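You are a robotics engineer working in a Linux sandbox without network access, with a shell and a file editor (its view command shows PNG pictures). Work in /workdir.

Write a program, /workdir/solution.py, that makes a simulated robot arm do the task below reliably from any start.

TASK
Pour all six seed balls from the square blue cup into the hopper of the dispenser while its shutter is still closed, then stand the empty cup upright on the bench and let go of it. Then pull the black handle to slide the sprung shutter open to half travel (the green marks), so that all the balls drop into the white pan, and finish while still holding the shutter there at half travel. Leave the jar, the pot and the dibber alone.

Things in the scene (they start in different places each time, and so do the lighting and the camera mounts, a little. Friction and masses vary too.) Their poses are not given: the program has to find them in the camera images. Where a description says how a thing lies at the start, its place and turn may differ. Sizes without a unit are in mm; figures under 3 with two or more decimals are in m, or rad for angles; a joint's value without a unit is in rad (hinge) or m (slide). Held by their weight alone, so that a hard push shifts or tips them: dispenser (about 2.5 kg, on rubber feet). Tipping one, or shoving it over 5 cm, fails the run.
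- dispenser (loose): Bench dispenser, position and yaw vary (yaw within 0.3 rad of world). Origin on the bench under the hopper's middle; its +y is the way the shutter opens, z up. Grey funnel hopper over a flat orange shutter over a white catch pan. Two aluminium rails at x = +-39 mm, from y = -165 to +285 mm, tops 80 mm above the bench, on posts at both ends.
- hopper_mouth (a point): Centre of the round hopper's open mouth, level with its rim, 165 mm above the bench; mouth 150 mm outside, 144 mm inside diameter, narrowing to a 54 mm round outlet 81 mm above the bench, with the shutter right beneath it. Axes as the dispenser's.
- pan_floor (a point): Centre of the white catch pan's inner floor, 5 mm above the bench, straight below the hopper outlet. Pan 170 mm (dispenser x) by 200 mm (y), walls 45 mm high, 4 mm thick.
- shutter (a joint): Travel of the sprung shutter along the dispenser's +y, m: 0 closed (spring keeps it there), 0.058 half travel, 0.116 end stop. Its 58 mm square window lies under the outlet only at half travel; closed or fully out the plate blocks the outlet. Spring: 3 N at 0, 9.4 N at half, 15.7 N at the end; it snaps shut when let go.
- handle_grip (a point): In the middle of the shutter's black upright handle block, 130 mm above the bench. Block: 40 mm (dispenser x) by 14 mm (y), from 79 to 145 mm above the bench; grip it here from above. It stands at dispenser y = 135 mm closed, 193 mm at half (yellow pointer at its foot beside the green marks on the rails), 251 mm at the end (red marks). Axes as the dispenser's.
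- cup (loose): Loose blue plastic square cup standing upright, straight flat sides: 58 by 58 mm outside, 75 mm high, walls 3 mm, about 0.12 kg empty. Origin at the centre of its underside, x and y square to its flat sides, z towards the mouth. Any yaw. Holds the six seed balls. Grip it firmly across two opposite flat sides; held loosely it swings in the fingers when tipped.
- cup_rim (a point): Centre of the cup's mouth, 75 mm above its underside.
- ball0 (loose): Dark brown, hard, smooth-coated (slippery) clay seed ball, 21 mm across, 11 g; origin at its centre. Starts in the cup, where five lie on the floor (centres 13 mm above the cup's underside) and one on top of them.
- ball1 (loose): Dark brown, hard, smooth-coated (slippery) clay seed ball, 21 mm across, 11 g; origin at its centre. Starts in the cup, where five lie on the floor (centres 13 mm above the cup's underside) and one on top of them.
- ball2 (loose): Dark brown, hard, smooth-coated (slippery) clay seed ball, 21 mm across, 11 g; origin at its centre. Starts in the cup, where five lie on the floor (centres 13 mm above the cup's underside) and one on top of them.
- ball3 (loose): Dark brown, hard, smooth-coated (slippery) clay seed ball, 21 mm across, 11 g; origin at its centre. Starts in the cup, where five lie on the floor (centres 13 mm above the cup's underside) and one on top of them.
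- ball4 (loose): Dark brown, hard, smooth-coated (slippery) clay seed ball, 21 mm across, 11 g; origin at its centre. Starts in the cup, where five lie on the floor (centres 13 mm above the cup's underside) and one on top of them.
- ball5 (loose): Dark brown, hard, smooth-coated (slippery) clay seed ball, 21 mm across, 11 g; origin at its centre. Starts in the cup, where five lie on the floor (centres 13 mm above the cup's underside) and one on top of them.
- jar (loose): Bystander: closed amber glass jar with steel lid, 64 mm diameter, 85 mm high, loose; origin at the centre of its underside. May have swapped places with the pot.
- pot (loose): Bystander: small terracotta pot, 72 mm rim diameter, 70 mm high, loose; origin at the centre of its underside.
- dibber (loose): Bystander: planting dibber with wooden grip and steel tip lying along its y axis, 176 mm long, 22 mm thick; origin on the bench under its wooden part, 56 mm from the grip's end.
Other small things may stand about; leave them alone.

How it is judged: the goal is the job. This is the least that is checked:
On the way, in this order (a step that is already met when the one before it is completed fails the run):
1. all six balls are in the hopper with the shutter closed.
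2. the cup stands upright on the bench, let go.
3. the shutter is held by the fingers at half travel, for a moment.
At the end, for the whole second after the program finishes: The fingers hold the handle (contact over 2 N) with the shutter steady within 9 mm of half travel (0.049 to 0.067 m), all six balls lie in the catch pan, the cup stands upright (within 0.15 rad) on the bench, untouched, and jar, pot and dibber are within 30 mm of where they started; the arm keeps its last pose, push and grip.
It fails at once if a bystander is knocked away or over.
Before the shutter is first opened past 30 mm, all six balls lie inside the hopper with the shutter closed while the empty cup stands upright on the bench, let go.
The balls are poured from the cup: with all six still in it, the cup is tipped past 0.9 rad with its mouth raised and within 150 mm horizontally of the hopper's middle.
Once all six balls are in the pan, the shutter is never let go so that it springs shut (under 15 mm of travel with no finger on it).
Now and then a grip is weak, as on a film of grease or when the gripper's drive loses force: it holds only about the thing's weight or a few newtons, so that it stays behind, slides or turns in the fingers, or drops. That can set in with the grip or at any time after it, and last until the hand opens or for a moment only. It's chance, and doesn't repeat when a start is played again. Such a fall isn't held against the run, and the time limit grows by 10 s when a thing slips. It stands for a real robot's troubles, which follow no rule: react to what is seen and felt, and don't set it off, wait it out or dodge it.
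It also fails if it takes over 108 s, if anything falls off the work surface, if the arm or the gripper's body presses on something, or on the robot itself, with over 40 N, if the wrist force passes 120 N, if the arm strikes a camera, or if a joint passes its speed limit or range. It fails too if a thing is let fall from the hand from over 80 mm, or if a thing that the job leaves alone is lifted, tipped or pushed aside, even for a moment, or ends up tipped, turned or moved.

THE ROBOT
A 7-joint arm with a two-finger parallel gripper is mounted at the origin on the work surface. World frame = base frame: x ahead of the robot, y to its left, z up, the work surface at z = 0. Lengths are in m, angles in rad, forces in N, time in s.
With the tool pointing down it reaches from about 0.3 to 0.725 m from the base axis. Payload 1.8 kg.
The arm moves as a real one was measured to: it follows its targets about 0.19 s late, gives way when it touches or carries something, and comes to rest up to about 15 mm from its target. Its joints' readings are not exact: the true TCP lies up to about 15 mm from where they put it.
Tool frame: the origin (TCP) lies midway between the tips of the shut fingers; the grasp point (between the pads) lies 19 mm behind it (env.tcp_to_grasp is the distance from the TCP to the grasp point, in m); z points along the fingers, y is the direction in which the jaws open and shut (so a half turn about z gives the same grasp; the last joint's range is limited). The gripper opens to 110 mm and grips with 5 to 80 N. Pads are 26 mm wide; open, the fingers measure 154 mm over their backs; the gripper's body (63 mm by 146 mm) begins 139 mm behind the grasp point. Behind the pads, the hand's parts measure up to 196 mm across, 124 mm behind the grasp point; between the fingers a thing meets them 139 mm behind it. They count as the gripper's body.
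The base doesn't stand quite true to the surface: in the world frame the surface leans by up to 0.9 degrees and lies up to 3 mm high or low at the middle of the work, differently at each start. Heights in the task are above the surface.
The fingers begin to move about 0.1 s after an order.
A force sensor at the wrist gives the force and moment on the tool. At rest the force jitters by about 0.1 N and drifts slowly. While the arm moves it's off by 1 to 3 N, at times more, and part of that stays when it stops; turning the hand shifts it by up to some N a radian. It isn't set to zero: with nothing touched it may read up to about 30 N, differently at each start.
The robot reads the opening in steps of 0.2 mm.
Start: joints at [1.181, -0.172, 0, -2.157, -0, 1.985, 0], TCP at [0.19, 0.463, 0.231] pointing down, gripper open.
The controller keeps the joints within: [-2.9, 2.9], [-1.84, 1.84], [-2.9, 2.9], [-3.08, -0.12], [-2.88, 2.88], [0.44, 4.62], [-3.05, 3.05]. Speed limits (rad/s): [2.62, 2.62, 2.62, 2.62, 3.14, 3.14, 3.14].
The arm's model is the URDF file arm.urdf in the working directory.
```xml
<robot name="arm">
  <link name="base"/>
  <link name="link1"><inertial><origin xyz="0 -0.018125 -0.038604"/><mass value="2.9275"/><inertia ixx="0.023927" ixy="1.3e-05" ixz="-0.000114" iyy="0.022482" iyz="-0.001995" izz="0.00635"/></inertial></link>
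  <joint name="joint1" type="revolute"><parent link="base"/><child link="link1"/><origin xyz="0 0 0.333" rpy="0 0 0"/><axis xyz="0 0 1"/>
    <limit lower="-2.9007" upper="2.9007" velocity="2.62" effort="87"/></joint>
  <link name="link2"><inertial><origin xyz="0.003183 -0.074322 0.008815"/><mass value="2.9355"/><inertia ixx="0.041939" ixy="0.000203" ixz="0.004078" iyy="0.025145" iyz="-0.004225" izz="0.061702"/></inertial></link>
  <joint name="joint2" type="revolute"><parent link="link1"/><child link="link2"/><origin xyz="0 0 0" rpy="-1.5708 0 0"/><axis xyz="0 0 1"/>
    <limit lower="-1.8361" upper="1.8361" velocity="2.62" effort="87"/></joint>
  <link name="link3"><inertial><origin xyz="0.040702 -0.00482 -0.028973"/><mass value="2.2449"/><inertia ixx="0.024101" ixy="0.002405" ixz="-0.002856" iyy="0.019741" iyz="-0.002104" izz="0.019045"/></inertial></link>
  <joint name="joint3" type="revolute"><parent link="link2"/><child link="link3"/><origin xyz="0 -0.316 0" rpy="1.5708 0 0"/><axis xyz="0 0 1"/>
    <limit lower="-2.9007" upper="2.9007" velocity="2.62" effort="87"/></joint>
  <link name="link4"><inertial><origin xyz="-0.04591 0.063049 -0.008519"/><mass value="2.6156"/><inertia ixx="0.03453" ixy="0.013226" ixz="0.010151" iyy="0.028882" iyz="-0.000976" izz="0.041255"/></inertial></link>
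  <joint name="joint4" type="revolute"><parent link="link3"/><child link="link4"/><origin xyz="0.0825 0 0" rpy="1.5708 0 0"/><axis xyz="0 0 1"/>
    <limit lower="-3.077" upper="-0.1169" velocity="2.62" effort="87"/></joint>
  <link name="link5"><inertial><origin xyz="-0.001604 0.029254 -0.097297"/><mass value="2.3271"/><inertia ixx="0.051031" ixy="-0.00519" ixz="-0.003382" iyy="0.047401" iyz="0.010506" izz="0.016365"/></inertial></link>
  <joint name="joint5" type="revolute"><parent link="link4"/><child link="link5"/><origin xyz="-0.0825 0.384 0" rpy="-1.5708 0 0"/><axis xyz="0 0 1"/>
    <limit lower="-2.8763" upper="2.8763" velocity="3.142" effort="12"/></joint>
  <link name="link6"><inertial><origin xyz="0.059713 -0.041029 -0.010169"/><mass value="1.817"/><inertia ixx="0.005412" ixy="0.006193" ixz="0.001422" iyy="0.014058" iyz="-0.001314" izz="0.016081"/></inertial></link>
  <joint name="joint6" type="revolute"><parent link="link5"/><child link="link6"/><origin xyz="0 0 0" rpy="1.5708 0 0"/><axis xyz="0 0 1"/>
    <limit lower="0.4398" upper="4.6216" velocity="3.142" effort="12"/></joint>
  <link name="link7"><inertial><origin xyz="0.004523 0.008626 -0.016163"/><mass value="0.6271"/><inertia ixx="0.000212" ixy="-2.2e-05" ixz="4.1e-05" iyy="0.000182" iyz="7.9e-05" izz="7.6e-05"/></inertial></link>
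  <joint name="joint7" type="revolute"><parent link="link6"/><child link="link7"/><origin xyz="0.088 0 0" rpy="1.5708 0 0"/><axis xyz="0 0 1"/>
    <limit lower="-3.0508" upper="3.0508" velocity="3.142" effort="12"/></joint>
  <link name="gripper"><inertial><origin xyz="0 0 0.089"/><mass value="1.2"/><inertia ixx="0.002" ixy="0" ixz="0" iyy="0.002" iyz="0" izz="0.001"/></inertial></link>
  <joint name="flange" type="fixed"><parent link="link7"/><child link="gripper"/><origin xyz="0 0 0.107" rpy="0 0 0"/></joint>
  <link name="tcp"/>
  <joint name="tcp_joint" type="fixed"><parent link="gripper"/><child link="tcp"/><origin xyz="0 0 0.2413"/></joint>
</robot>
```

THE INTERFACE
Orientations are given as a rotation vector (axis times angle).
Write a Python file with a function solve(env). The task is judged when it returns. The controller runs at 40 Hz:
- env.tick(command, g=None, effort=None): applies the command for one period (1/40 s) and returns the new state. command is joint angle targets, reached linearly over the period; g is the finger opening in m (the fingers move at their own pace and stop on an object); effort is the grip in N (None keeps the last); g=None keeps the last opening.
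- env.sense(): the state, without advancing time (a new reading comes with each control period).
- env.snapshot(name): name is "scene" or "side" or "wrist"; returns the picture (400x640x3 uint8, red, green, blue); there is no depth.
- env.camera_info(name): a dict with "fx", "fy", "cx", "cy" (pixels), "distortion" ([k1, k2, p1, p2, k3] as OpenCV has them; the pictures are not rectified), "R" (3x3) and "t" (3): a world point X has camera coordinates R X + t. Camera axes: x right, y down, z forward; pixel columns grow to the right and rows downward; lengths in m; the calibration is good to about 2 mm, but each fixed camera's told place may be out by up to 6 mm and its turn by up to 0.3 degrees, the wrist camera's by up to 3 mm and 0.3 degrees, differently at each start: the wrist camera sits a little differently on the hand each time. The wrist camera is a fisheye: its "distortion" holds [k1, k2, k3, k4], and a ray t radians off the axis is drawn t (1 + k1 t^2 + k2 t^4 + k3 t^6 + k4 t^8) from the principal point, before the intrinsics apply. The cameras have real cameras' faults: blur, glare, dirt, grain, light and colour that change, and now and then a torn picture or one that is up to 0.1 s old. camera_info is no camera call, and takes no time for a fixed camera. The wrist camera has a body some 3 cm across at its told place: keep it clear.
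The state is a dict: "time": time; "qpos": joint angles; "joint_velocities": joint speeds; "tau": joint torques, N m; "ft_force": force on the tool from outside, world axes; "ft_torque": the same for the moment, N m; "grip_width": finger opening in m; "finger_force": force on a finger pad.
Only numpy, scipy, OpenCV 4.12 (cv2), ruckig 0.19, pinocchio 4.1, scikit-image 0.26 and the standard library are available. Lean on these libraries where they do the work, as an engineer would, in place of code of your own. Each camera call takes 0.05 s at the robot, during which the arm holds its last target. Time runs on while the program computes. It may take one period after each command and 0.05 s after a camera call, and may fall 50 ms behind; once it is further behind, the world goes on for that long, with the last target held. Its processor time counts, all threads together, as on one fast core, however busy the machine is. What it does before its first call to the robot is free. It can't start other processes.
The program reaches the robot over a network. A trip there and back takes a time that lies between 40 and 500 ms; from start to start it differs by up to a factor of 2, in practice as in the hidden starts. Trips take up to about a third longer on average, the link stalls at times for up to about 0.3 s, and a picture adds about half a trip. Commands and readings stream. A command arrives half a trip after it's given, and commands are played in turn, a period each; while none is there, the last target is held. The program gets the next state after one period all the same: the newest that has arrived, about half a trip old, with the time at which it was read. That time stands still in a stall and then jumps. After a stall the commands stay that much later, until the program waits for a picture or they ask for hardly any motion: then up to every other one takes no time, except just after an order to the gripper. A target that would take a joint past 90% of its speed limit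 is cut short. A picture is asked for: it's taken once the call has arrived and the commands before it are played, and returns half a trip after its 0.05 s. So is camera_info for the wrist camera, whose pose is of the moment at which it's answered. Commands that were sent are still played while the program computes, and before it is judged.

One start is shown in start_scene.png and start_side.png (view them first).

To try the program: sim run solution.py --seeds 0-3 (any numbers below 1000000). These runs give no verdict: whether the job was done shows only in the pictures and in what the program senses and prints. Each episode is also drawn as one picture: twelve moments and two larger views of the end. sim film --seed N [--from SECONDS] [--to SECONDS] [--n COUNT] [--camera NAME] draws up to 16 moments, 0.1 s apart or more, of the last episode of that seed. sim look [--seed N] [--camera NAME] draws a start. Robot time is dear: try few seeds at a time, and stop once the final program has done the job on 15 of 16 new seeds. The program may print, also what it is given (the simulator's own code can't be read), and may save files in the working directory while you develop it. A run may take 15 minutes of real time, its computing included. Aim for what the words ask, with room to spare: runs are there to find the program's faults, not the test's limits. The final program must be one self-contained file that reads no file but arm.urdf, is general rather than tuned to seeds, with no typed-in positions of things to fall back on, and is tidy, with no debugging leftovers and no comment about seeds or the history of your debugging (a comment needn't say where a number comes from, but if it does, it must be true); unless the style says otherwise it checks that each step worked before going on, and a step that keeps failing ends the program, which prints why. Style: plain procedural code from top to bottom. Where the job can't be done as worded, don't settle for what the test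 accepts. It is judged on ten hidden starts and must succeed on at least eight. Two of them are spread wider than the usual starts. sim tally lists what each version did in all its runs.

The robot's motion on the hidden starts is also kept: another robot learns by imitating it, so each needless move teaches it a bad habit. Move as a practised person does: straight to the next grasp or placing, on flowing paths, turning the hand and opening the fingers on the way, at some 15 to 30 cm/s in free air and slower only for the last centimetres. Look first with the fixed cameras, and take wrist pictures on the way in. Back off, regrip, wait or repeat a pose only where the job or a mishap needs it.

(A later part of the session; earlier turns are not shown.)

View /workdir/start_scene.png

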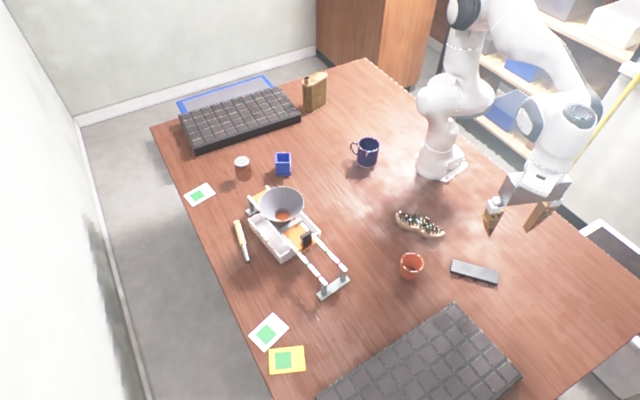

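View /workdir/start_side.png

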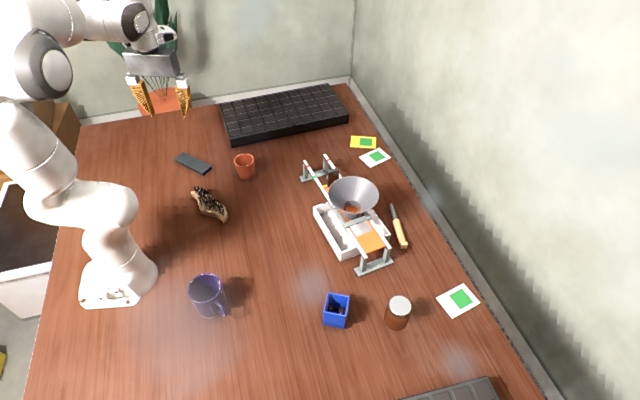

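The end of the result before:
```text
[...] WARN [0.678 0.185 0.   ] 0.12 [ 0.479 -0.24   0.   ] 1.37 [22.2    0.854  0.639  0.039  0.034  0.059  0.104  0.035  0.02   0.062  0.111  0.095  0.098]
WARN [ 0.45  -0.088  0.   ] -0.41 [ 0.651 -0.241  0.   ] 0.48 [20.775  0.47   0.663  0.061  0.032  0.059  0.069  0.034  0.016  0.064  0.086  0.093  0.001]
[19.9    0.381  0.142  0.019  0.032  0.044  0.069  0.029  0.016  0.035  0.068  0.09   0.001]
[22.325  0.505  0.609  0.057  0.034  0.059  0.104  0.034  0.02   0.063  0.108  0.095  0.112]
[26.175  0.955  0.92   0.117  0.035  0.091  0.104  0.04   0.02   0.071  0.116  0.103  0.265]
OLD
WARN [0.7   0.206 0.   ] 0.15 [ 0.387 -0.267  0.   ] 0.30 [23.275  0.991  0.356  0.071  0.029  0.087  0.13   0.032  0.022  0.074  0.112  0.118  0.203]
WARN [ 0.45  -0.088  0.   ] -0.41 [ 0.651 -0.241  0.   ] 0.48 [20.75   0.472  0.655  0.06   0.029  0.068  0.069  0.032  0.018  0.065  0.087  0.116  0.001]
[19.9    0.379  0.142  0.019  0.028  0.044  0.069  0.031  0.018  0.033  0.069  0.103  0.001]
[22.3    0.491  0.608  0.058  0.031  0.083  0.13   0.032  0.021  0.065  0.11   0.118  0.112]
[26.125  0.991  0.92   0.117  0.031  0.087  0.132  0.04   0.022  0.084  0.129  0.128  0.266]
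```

```bash
cd /workdir && sim run solution.py --seeds 3000-3003; sim tally | tail -2
```

```text
seed 3000: ran (27.32 s, 0.49 s of it while the program computed)
  peaks (forces smoothed over 0.04 s; joint_speed as a share of its limit): {'wrist_N': 9.3, 'joint_speed': 0.42}
  printed:
    Done: the hopper is empty and the shutter is held at 56 mm.
seed 3001: ran (27.85 s, 0.24 s of it while the program computed)
  peaks (forces smoothed over 0.04 s; joint_speed as a share of its limit): {'wrist_N': 9.72, 'joint_speed': 0.43}
  printed:
    Done: the hopper is empty and the shutter is held at 56 mm.
seed 3002: ran (27.04 s, 0.12 s of it while the program computed)
  peaks (forces smoothed over 0.04 s; joint_speed as a share of its limit): {'wrist_N': 9.38, 'joint_speed': 0.45}
  printed:
    Done: the hopper is empty and the shutter is held at 56 mm.
seed 3003: ran (28.22 s, 0.28 s of it while the program computed)
  peaks (forces smoothed over 0.04 s; joint_speed as a share of its limit): {'wrist_N': 9.79, 'joint_speed': 0.42}
  printed:
    Done: the hopper is empty and the shutter is held at 56 mm.
seed 3000 drawn, picture: /workdir/pics/film_85_3000.png
seed 3001 drawn, picture: /workdir/pics/film_85_3001.png
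seed 3002 drawn, picture: /workdir/pics/film_85_3002.png
seed 3003 drawn, picture: /workdir/pics/film_85_3003.png
4 run
version 20, dev/pour_only.py: 1 runs, on seeds 2000; peak wrist force 4 N, highest fall 54 mm, largest shift of a thing to be left alone 0 mm
version 21, solution.py as it stands: 4 runs, on seeds 3000-3003; peak wrist force 10 N, highest fall 50 mm, largest shift of a thing to be left alone 0 mm
```

```bash
cd /workdir && sim film --seed 3001 --from 12.4 --to 15.4 --n 16 --camera wrist; cat dev/end.py
```

View /workdir/pics/film_85_3001.png

```text
picture: /workdir/pics/part_5_3001.png
import sys; sys.path.insert(0,'dev')
from t6 import *
S.print=lambda *a:None
rows=[]
for fn in sys.argv[1:]:
    d,W,F=load(fn);D=find_dispenser(F);row=[]
    Dw=see_dispenser(W[4],D,closed_dispenser_edges);W[4]['clear'][:]=1
    row.append(tile(W[4],D,None,project(W[4],Dw.act(UP*0.1)),50,3))
    for p in d['pics'][-2:]:
        v=make_view(p[1],d['info'][p[0]],camera_pose(d['info'][p[0]]));row.append(tile(v,D,None,project(v,D.act(UP*0.04)),50,3))
    cv2.putText(row[0],fn[5:-4],(2,14),0,0.5,(0,0,255),1);rows.append(np.hstack(row))
cv2.imwrite('pics/z.png',np.vstack([np.hstack(rows[i:i+2]) for i in range(0,len(rows),2)]))
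```

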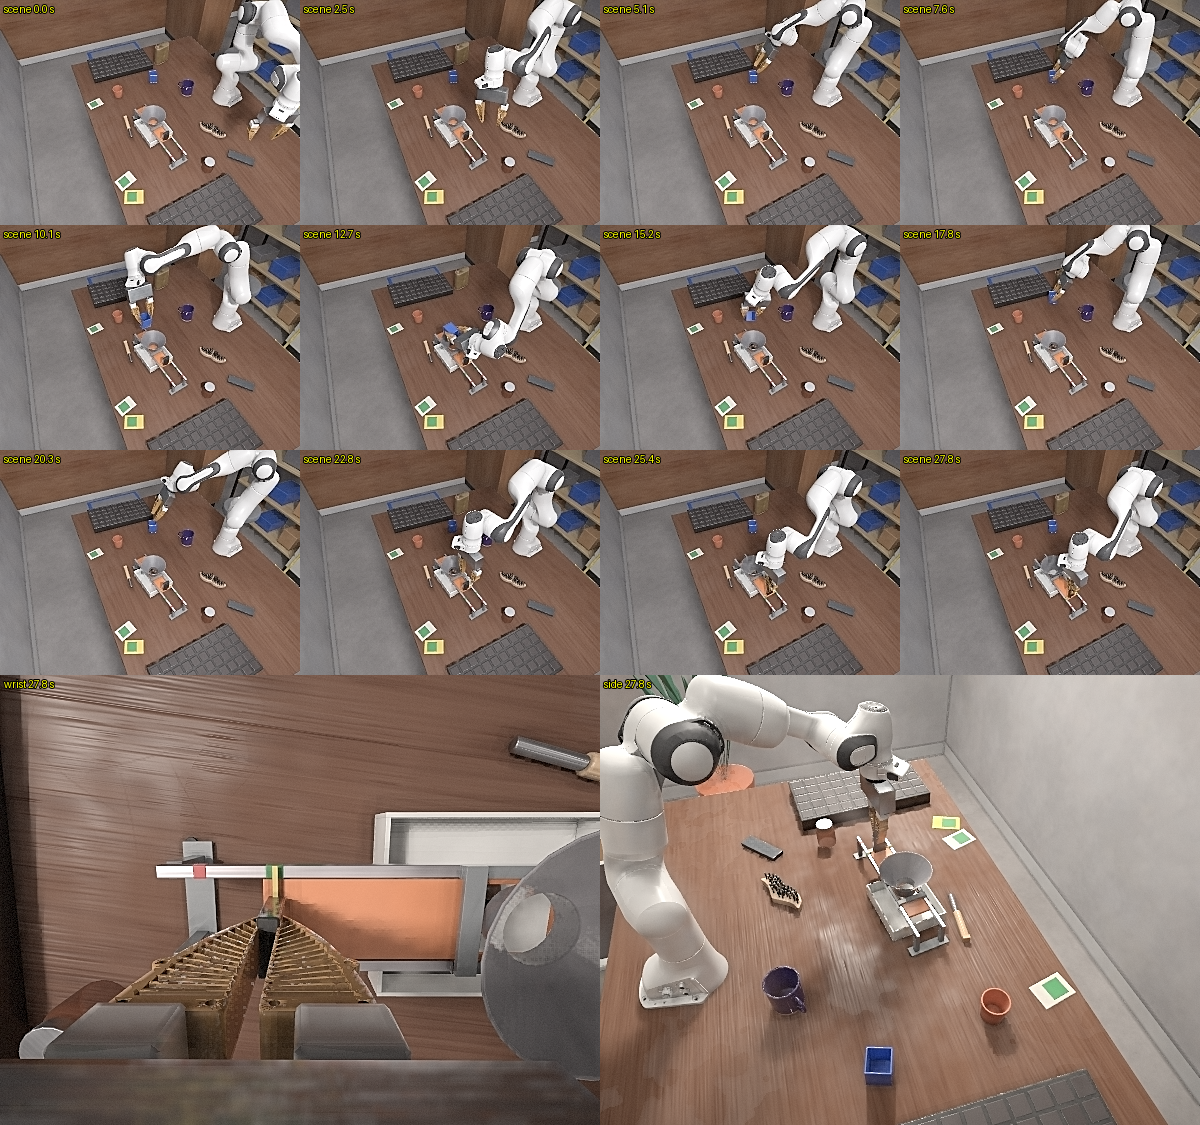

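```bash
cd /workdir && sim film --seed 3001 --from 11.9 --to 13.4 --n 16 --camera wrist
```

```text
picture: /workdir/pics/part_6_3001.png
```

View /workdir/pics/part_6_3001.png

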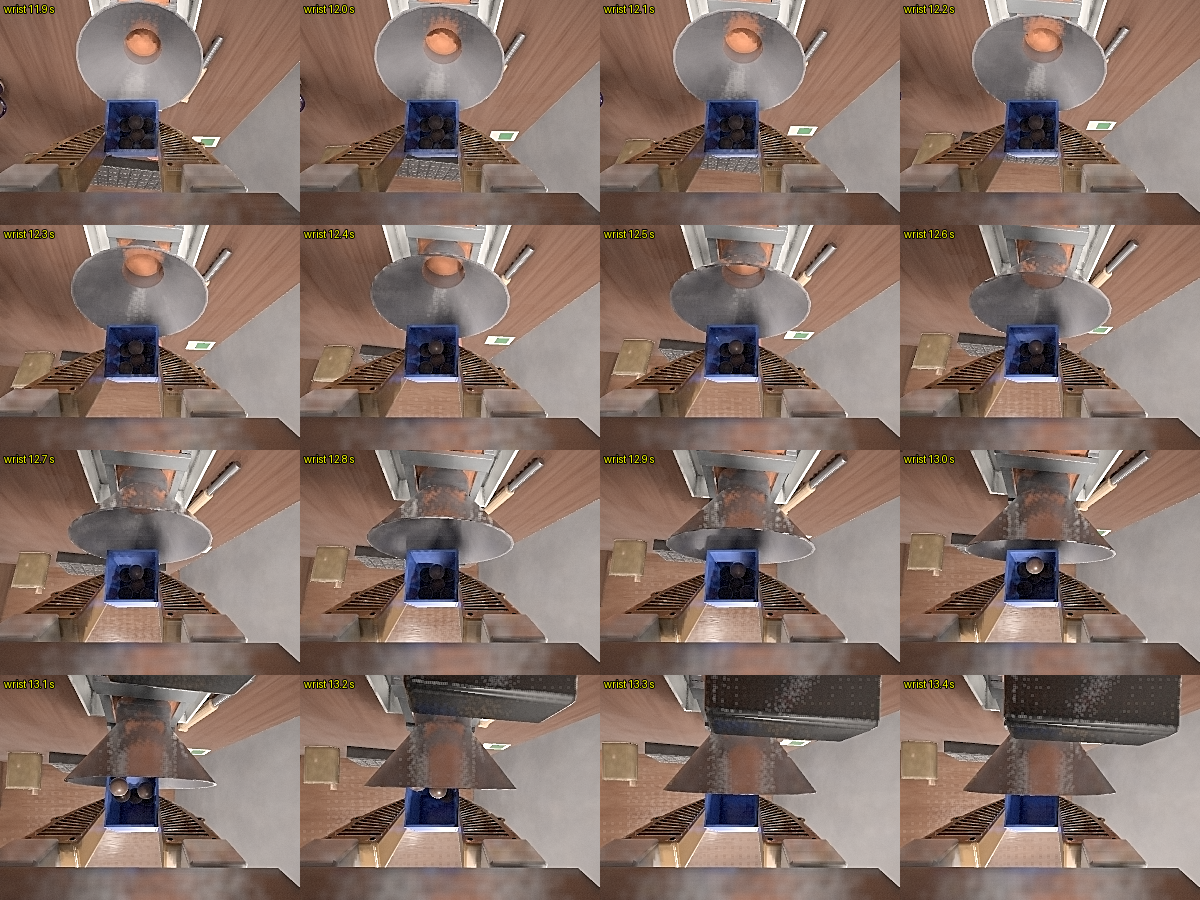

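```bash
cd /workdir && md5sum solution.py && sim run solution.py --seeds 3004-3009 | grep -v drawn; sim tally | tail -1; sim run solution.py --seeds 3010-3015 | grep -v drawn; sim tally | tail -1
python3 - <<'E'
import cv2,glob,numpy as np
fs=sorted(glob.glob('pics/film_*_30[01][0-9].png'),key=lambda f:f[-8:])
print(len(fs))
for k in range(0,len(fs),8):
    t=[]
    for f in fs[k:k+8]:
        im=cv2.imread(f)[675:].copy(); cv2.putText(im,f[-8:-4],(5,45),0,1,(0,0,255),2); t.append(im)
    cv2.imwrite('pics/end%d.png'%(k//8),np.vstack([np.hstack(t[i:i+2]) for i in range(0,8,2)]))
E
```

```text
3dd60095f74db51df32c172d61c54622  solution.py
seed 3004: ran (26.65 s, 0.18 s of it while the program computed)
  peaks (forces smoothed over 0.04 s; joint_speed as a share of its limit): {'wrist_N': 9.42, 'joint_speed': 0.41}
  printed:
    Done: the hopper is empty and the shutter is held at 56 mm.
seed 3005: ran (25.6 s, 0.18 s of it while the program computed)
  peaks (forces smoothed over 0.04 s; joint_speed as a share of its limit): {'wrist_N': 9.82, 'joint_speed': 0.42}
  printed:
    Done: the hopper is empty and the shutter is held at 54 mm.
seed 3006: ran (25.13 s, 0.32 s of it while the program computed)
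  peaks (forces smoothed over 0.04 s; joint_speed as a share of its limit): {'wrist_N': 9.89, 'joint_speed': 0.45}
  printed:
    Done: the hopper is empty and the shutter is held at 59 mm.
seed 3007: ran (26.71 s, 0.19 s of it while the program computed)
  peaks (forces smoothed over 0.04 s; joint_speed as a share of its limit): {'wrist_N': 9.25, 'joint_speed': 0.41}
  printed:
    Done: the hopper is empty and the shutter is held at 58 mm.
seed 3008: ran (28.55 s, 0.25 s of it while the program computed)
  peaks (forces smoothed over 0.04 s; joint_speed as a share of its limit): {'wrist_N': 9.18, 'joint_speed': 0.39}
  printed:
    Done: the hopper is empty and the shutter is held at 55 mm.
seed 3009: ran (25.97 s, 0.12 s of it while the program computed)
  peaks (forces smoothed over 0.04 s; joint_speed as a share of its limit): {'wrist_N': 9.46, 'joint_speed': 0.42}
  printed:
    Done: the hopper is empty and the shutter is held at 57 mm.
6 run
version 21, solution.py as it stands: 10 runs, on seeds 3000-3009; peak wrist force 10 N, highest fall 50 mm, largest shift of a thing to be left alone 0 mm
seed 3010: ran (30.06 s, 0.16 s of it while the program computed)
  peaks (forces smoothed over 0.04 s; joint_speed as a share of its limit): {'wrist_N': 9.88, 'joint_speed': 0.38}
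  printed:
    Done: the hopper is empty and the shutter is held at 58 mm.
seed 3011: ran (30.07 s, 0.22 s of it while the program computed)
  peaks (forces smoothed over 0.04 s; joint_speed as a share of its limit): {'wrist_N': 9.55, 'joint_speed': 0.35}
  printed:
    Done: the hopper is empty and the shutter is held at 58 mm.
seed 3012: ran (27.62 s, 0.14 s of it while the program computed)
  peaks (forces smoothed over 0.04 s; joint_speed as a share of its limit): {'wrist_N': 9.87, 'joint_speed': 0.41}
  printed:
    Done: the hopper is empty and the shutter is held at 57 mm.
seed 3013: ran (25.13 s, 0.18 s of it while the program computed)
  peaks (forces smoothed over 0.04 s; joint_speed as a share of its limit): {'wrist_N': 9.43, 'joint_speed': 0.42}
  printed:
    Done: the hopper is empty and the shutter is held at 58 mm.
seed 3014: ran (25.89 s, 0.29 s of it while the program computed)
  peaks (forces smoothed over 0.04 s; joint_speed as a share of its limit): {'wrist_N': 9.47, 'joint_speed': 0.42}
  printed:
    Done: the hopper is empty and the shutter is held at 58 mm.
seed 3015: ran (26.47 s, 0.22 s of it while the program computed)
  peaks (forces smoothed over 0.04 s; joint_speed as a share of its limit): {'wrist_N': 9.46, 'joint_speed': 0.44}
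  printed:
    Done: the hopper is empty and the shutter is held at 57 mm.
6 run
version 21, solution.py as it stands: 16 runs, on seeds 3000-3015; peak wrist force 10 N, highest fall 50 mm, largest shift of a thing to be left alone 0 mm
16
```

View /workdir/pics/end0.png

View /workdir/pics/end1.png

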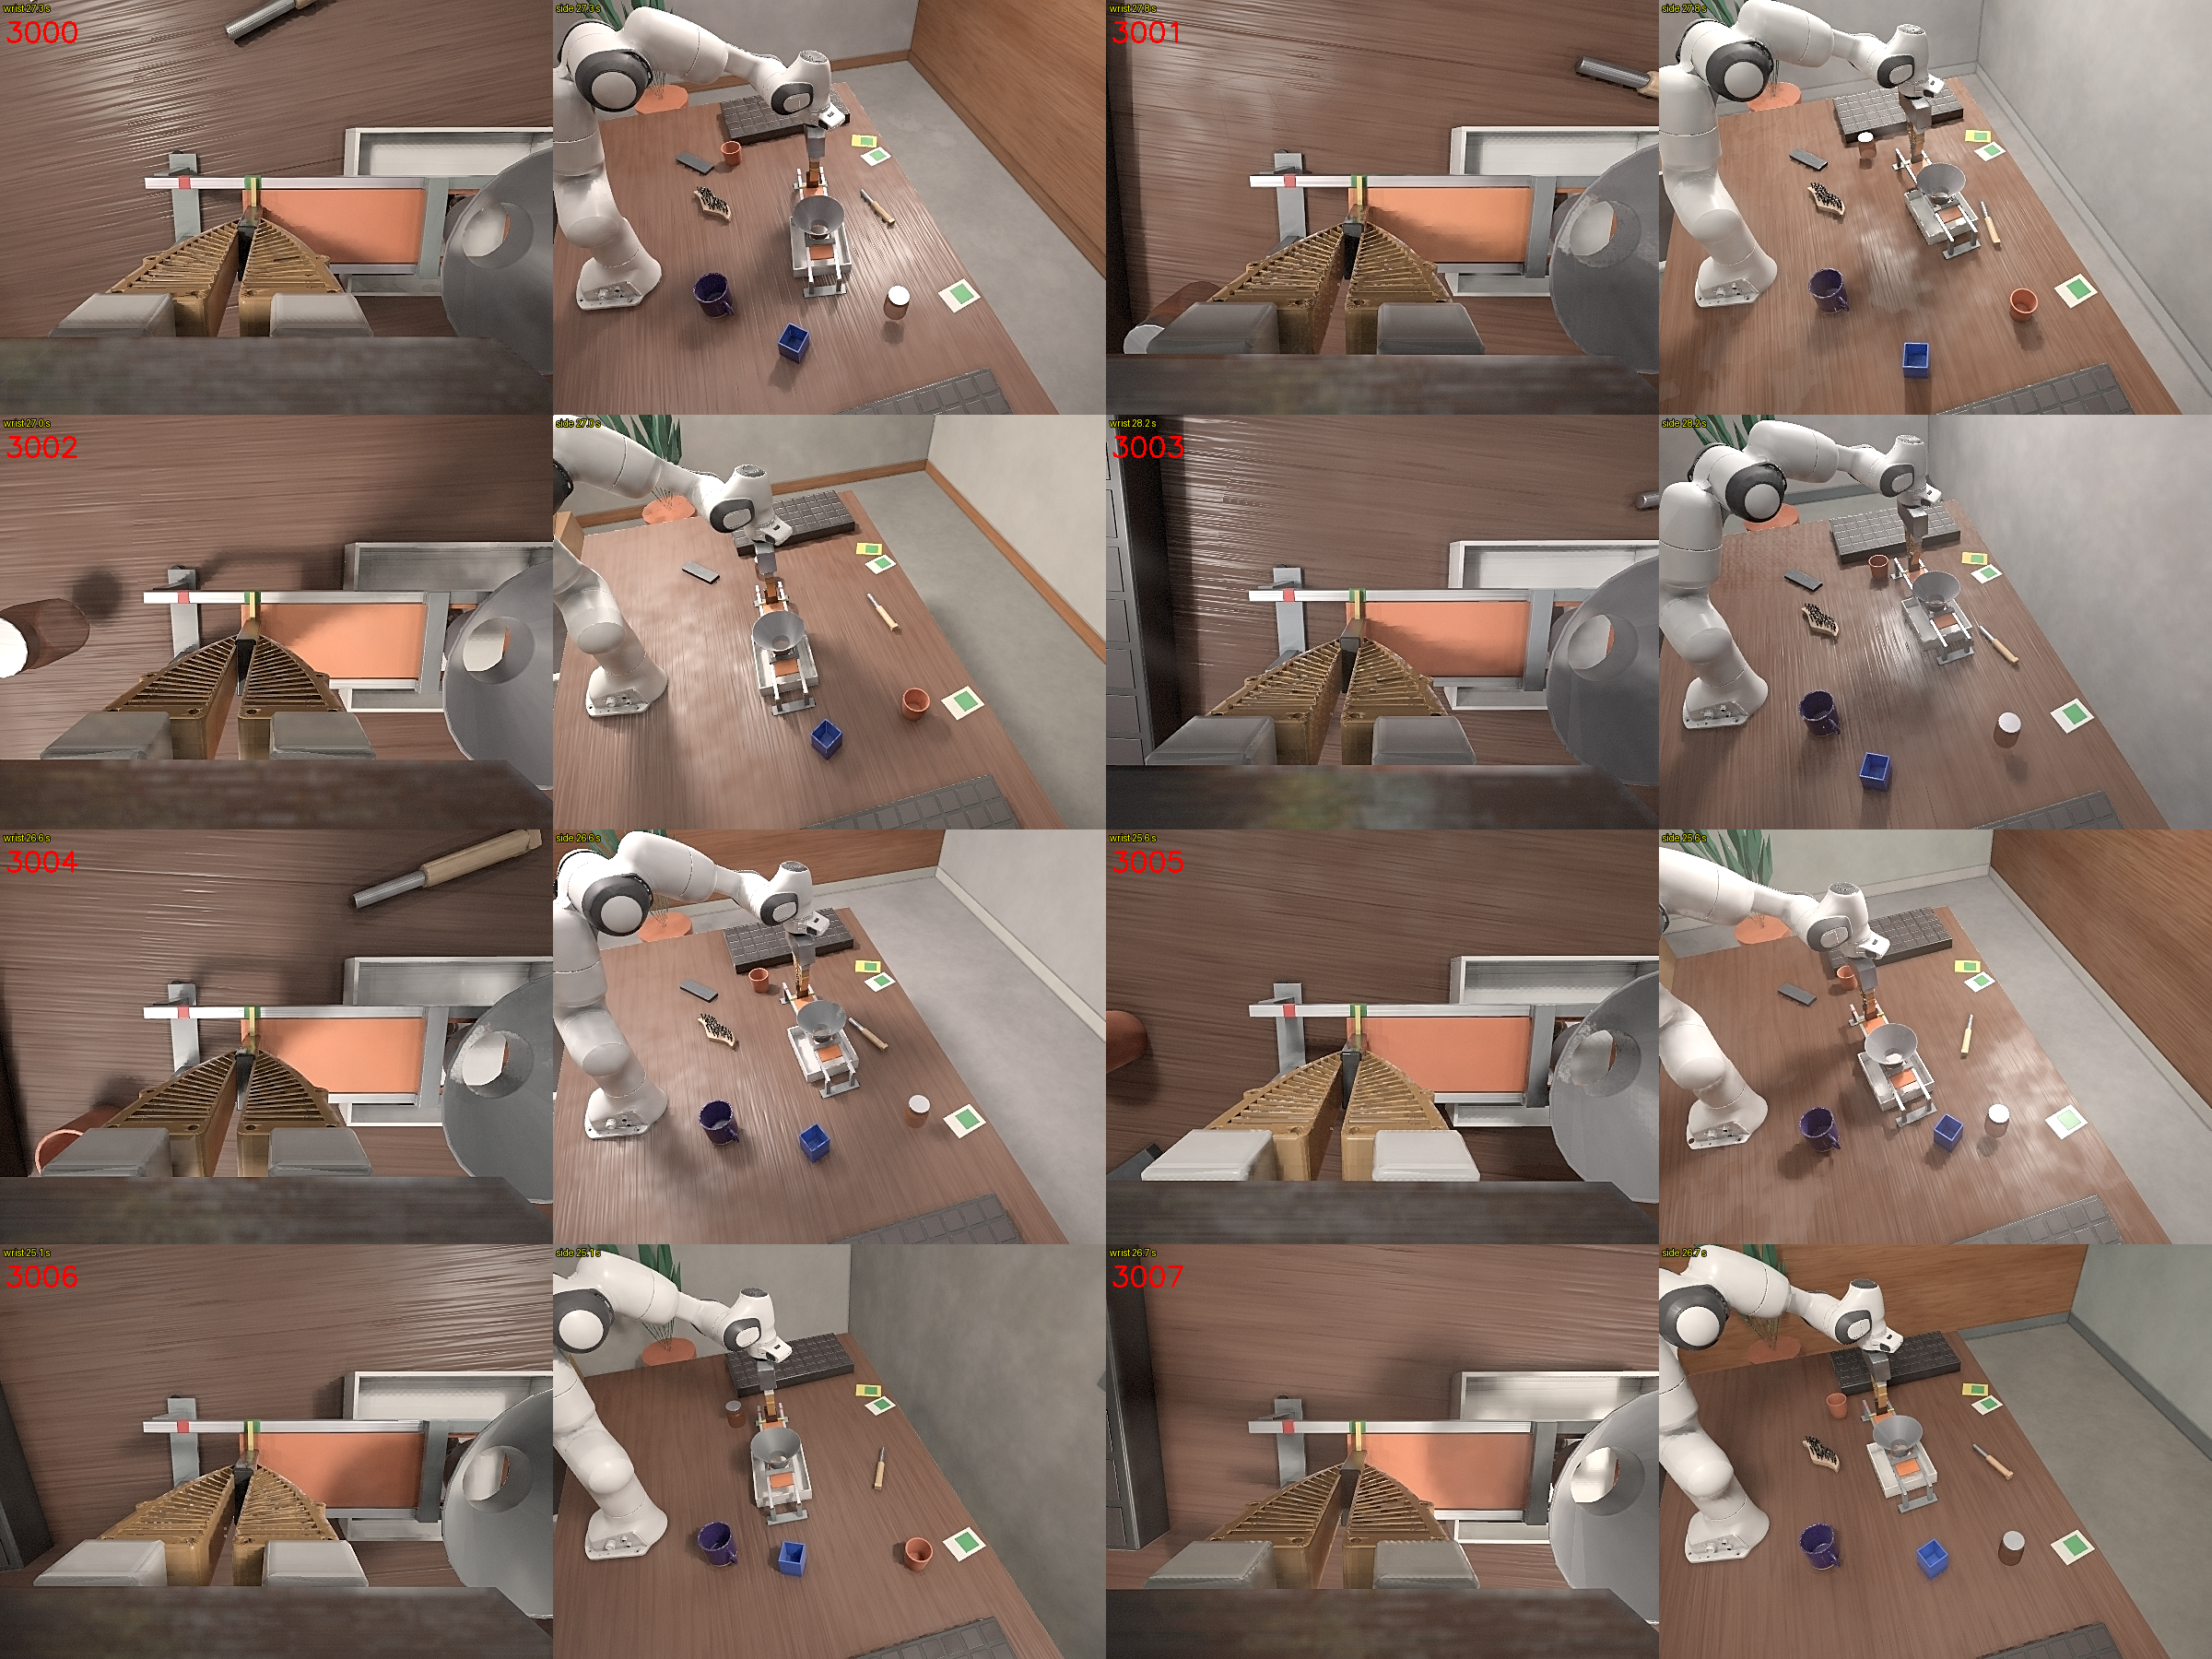

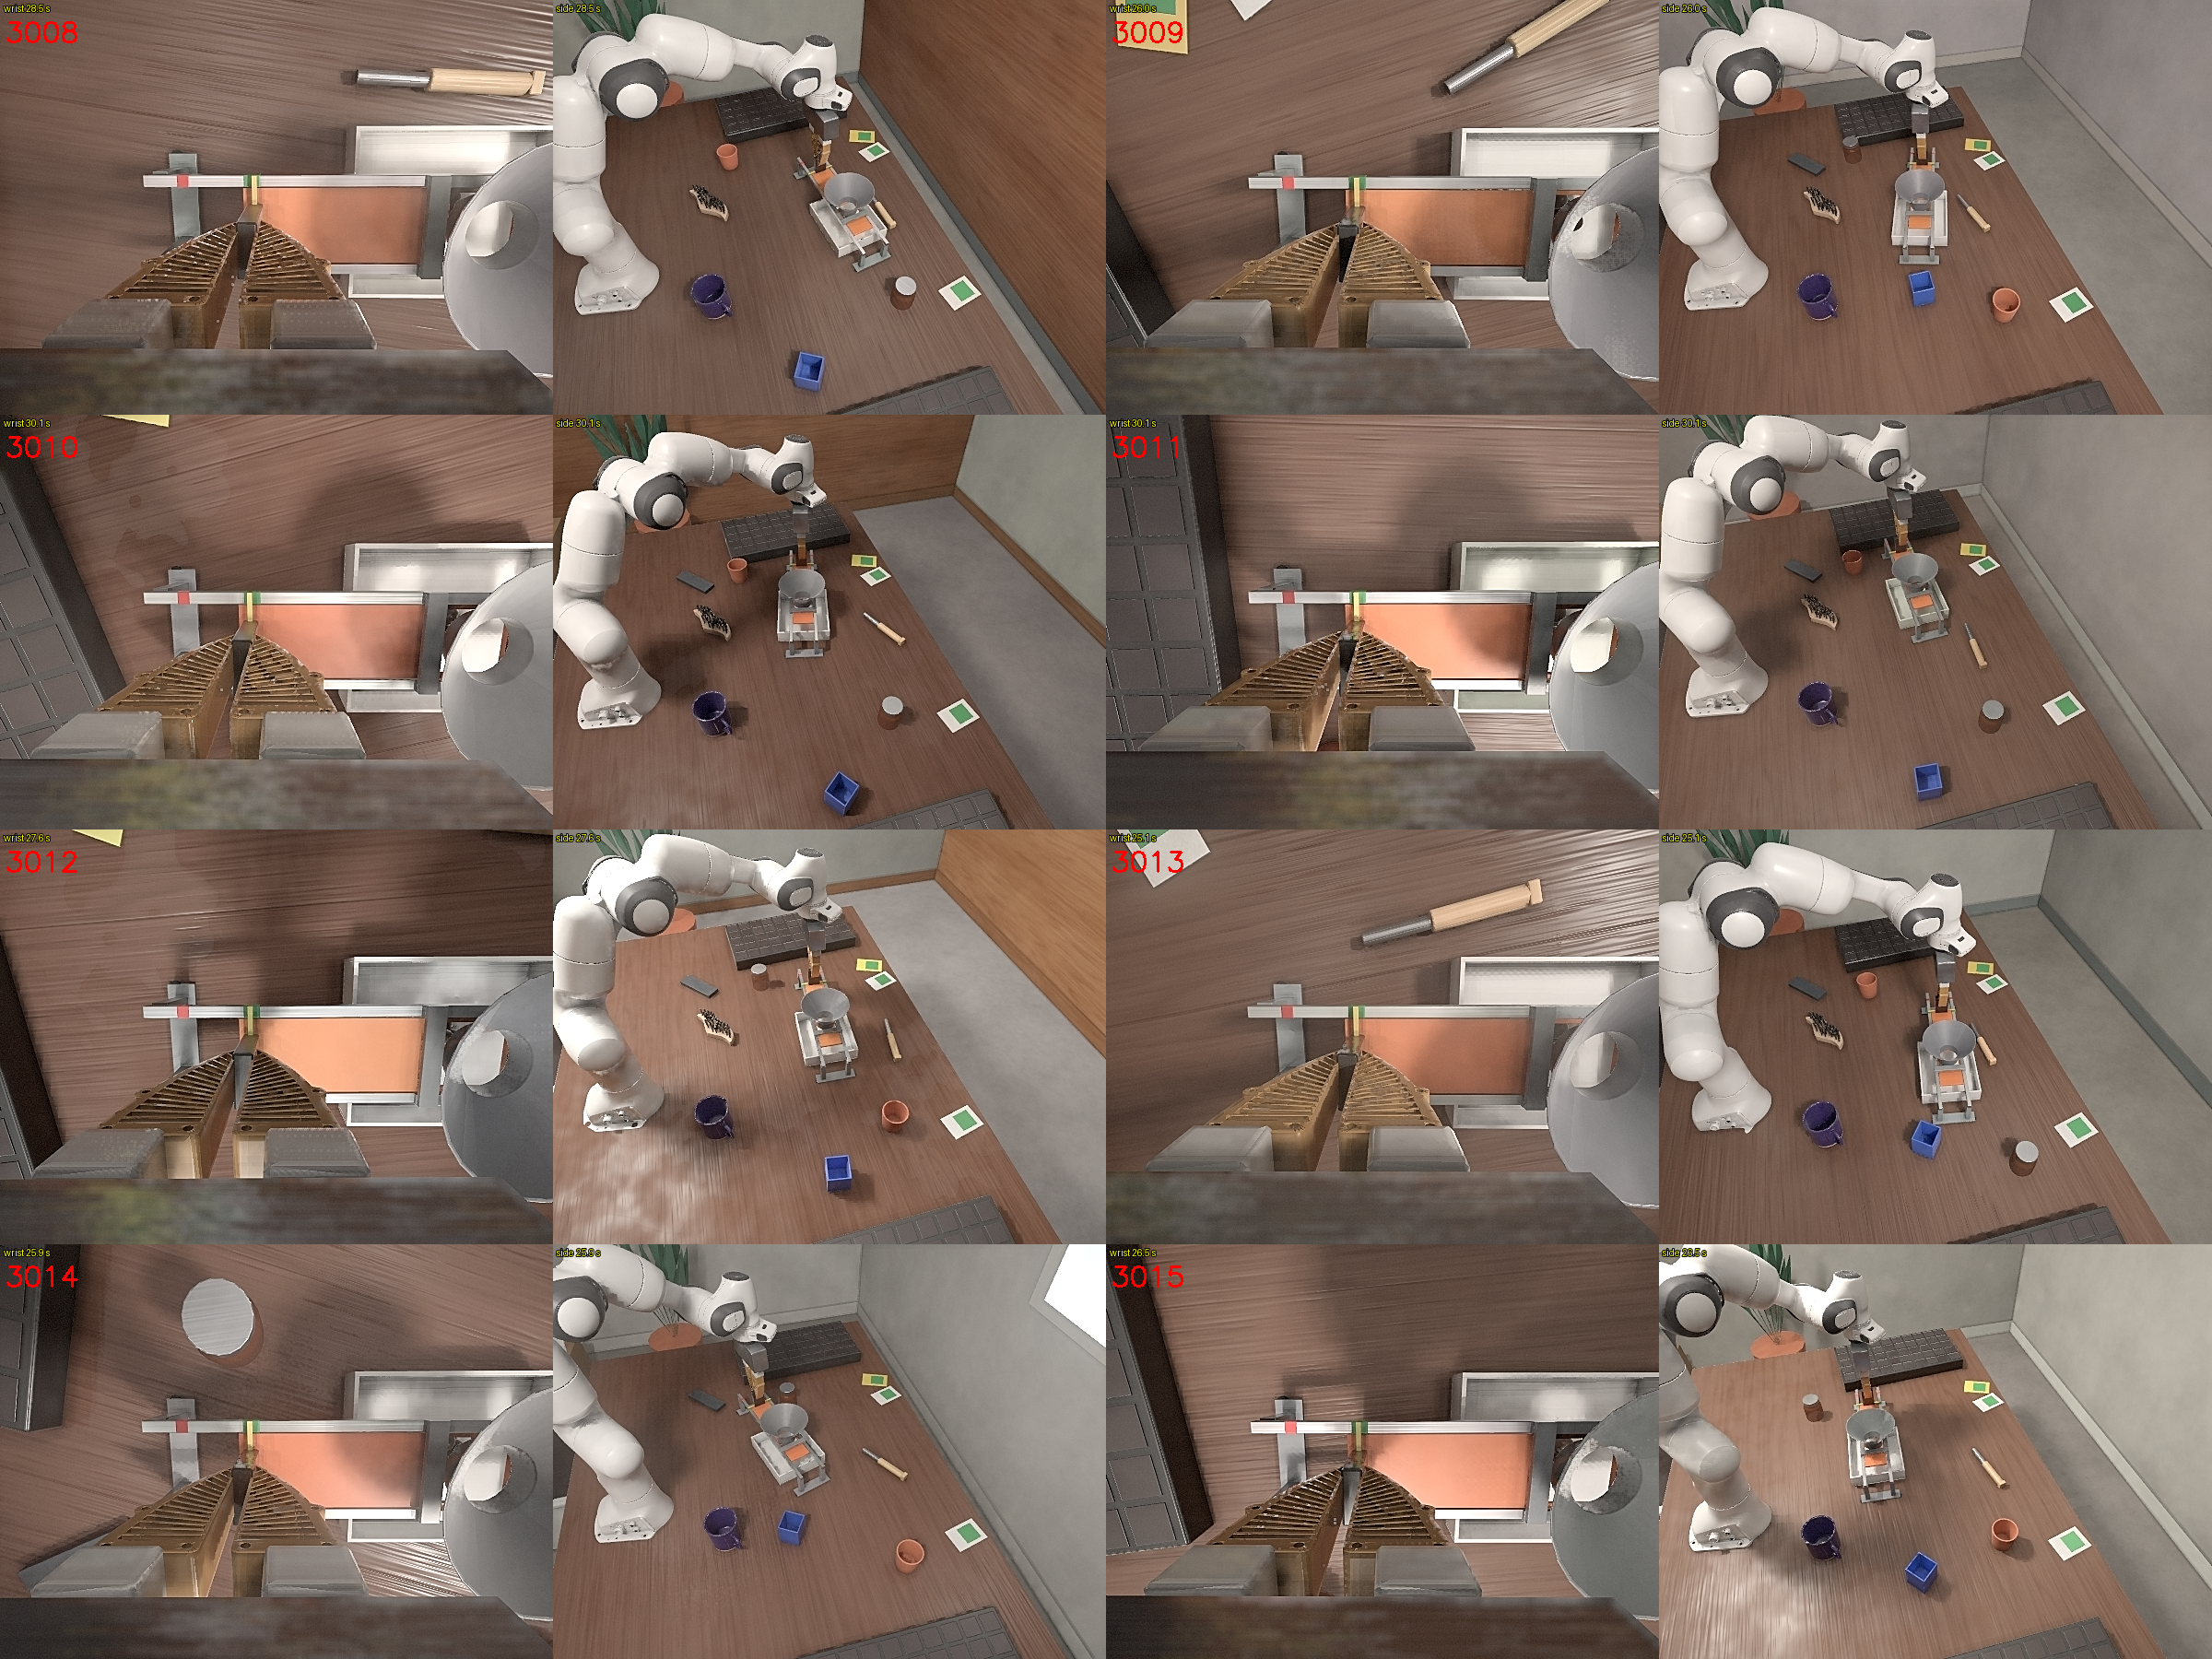

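```bash
cd /workdir && sim film --seed 3009 --from 22.9 --to 25.9 --n 16 --camera wrist; md5sum solution.py; python3 - <<'E'
import cv2,glob,numpy as np
im=cv2.imread(glob.glob('pics/film_*_3009.png')[0])[675:]
a=cv2.resize(im[170:330,440:600],None,fx=4,fy=4,interpolation=cv2.INTER_CUBIC)
b=cv2.resize(im[160:320,800:960],None,fx=4,fy=4,interpolation=cv2.INTER_CUBIC)
p=cv2.imread(sorted(glob.glob('pics/part_*_3009.png'))[-1])
t=[cv2.resize(p[r*225+70:r*225+170,c*300+200:c*300+300],(160,160)) for r in range(4) for c in range(4)]
cv2.imwrite('pics/z.png',np.vstack([np.hstack([a,b]),np.hstack(t[:8]),np.hstack(t[8:])]))
E
```

View /workdir/pics/z.png

```text
picture: /workdir/pics/part_7_3009.png
3dd60095f74db51df32c172d61c54622  solution.py
```

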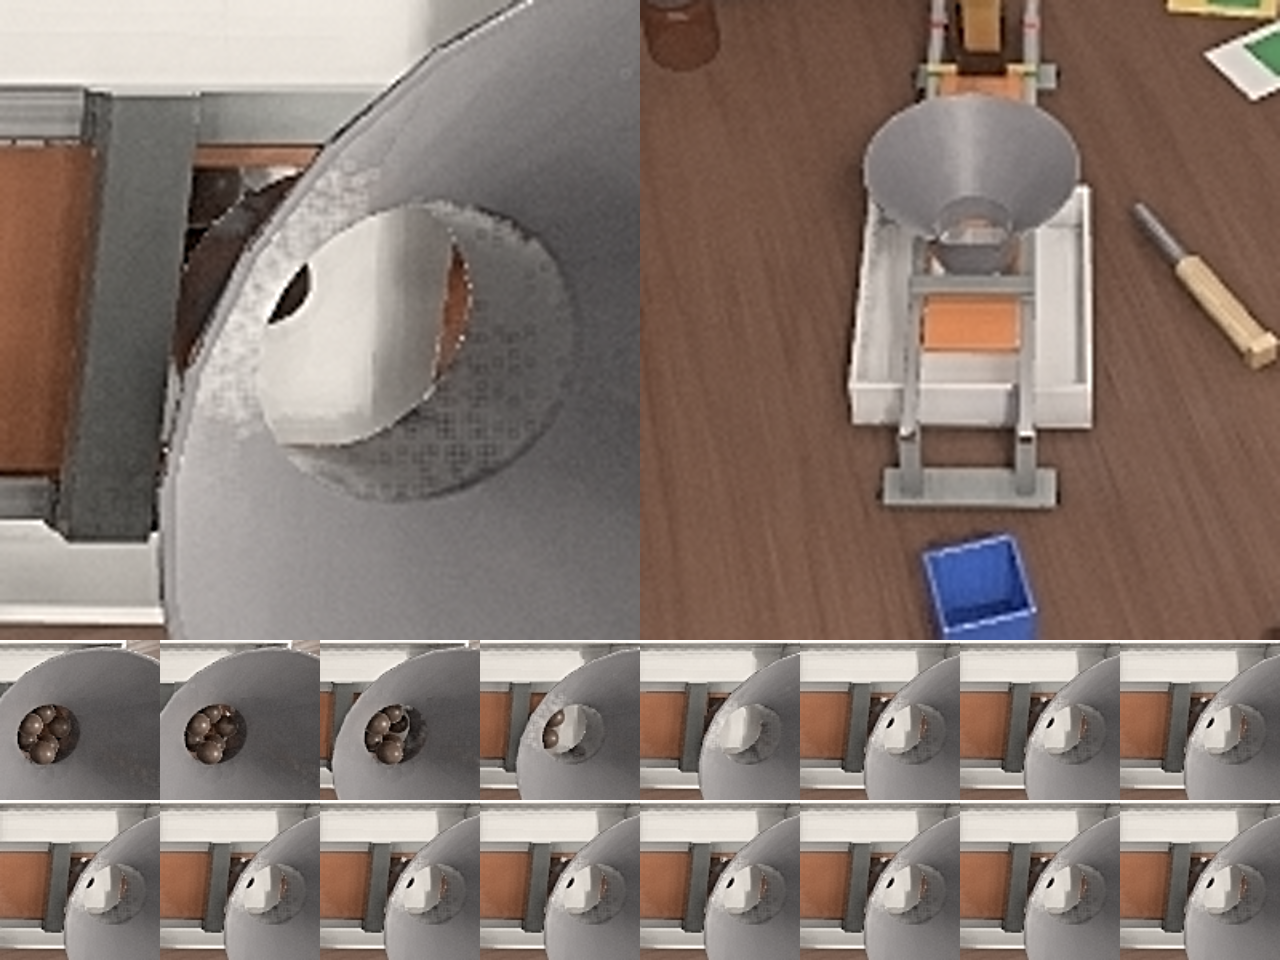

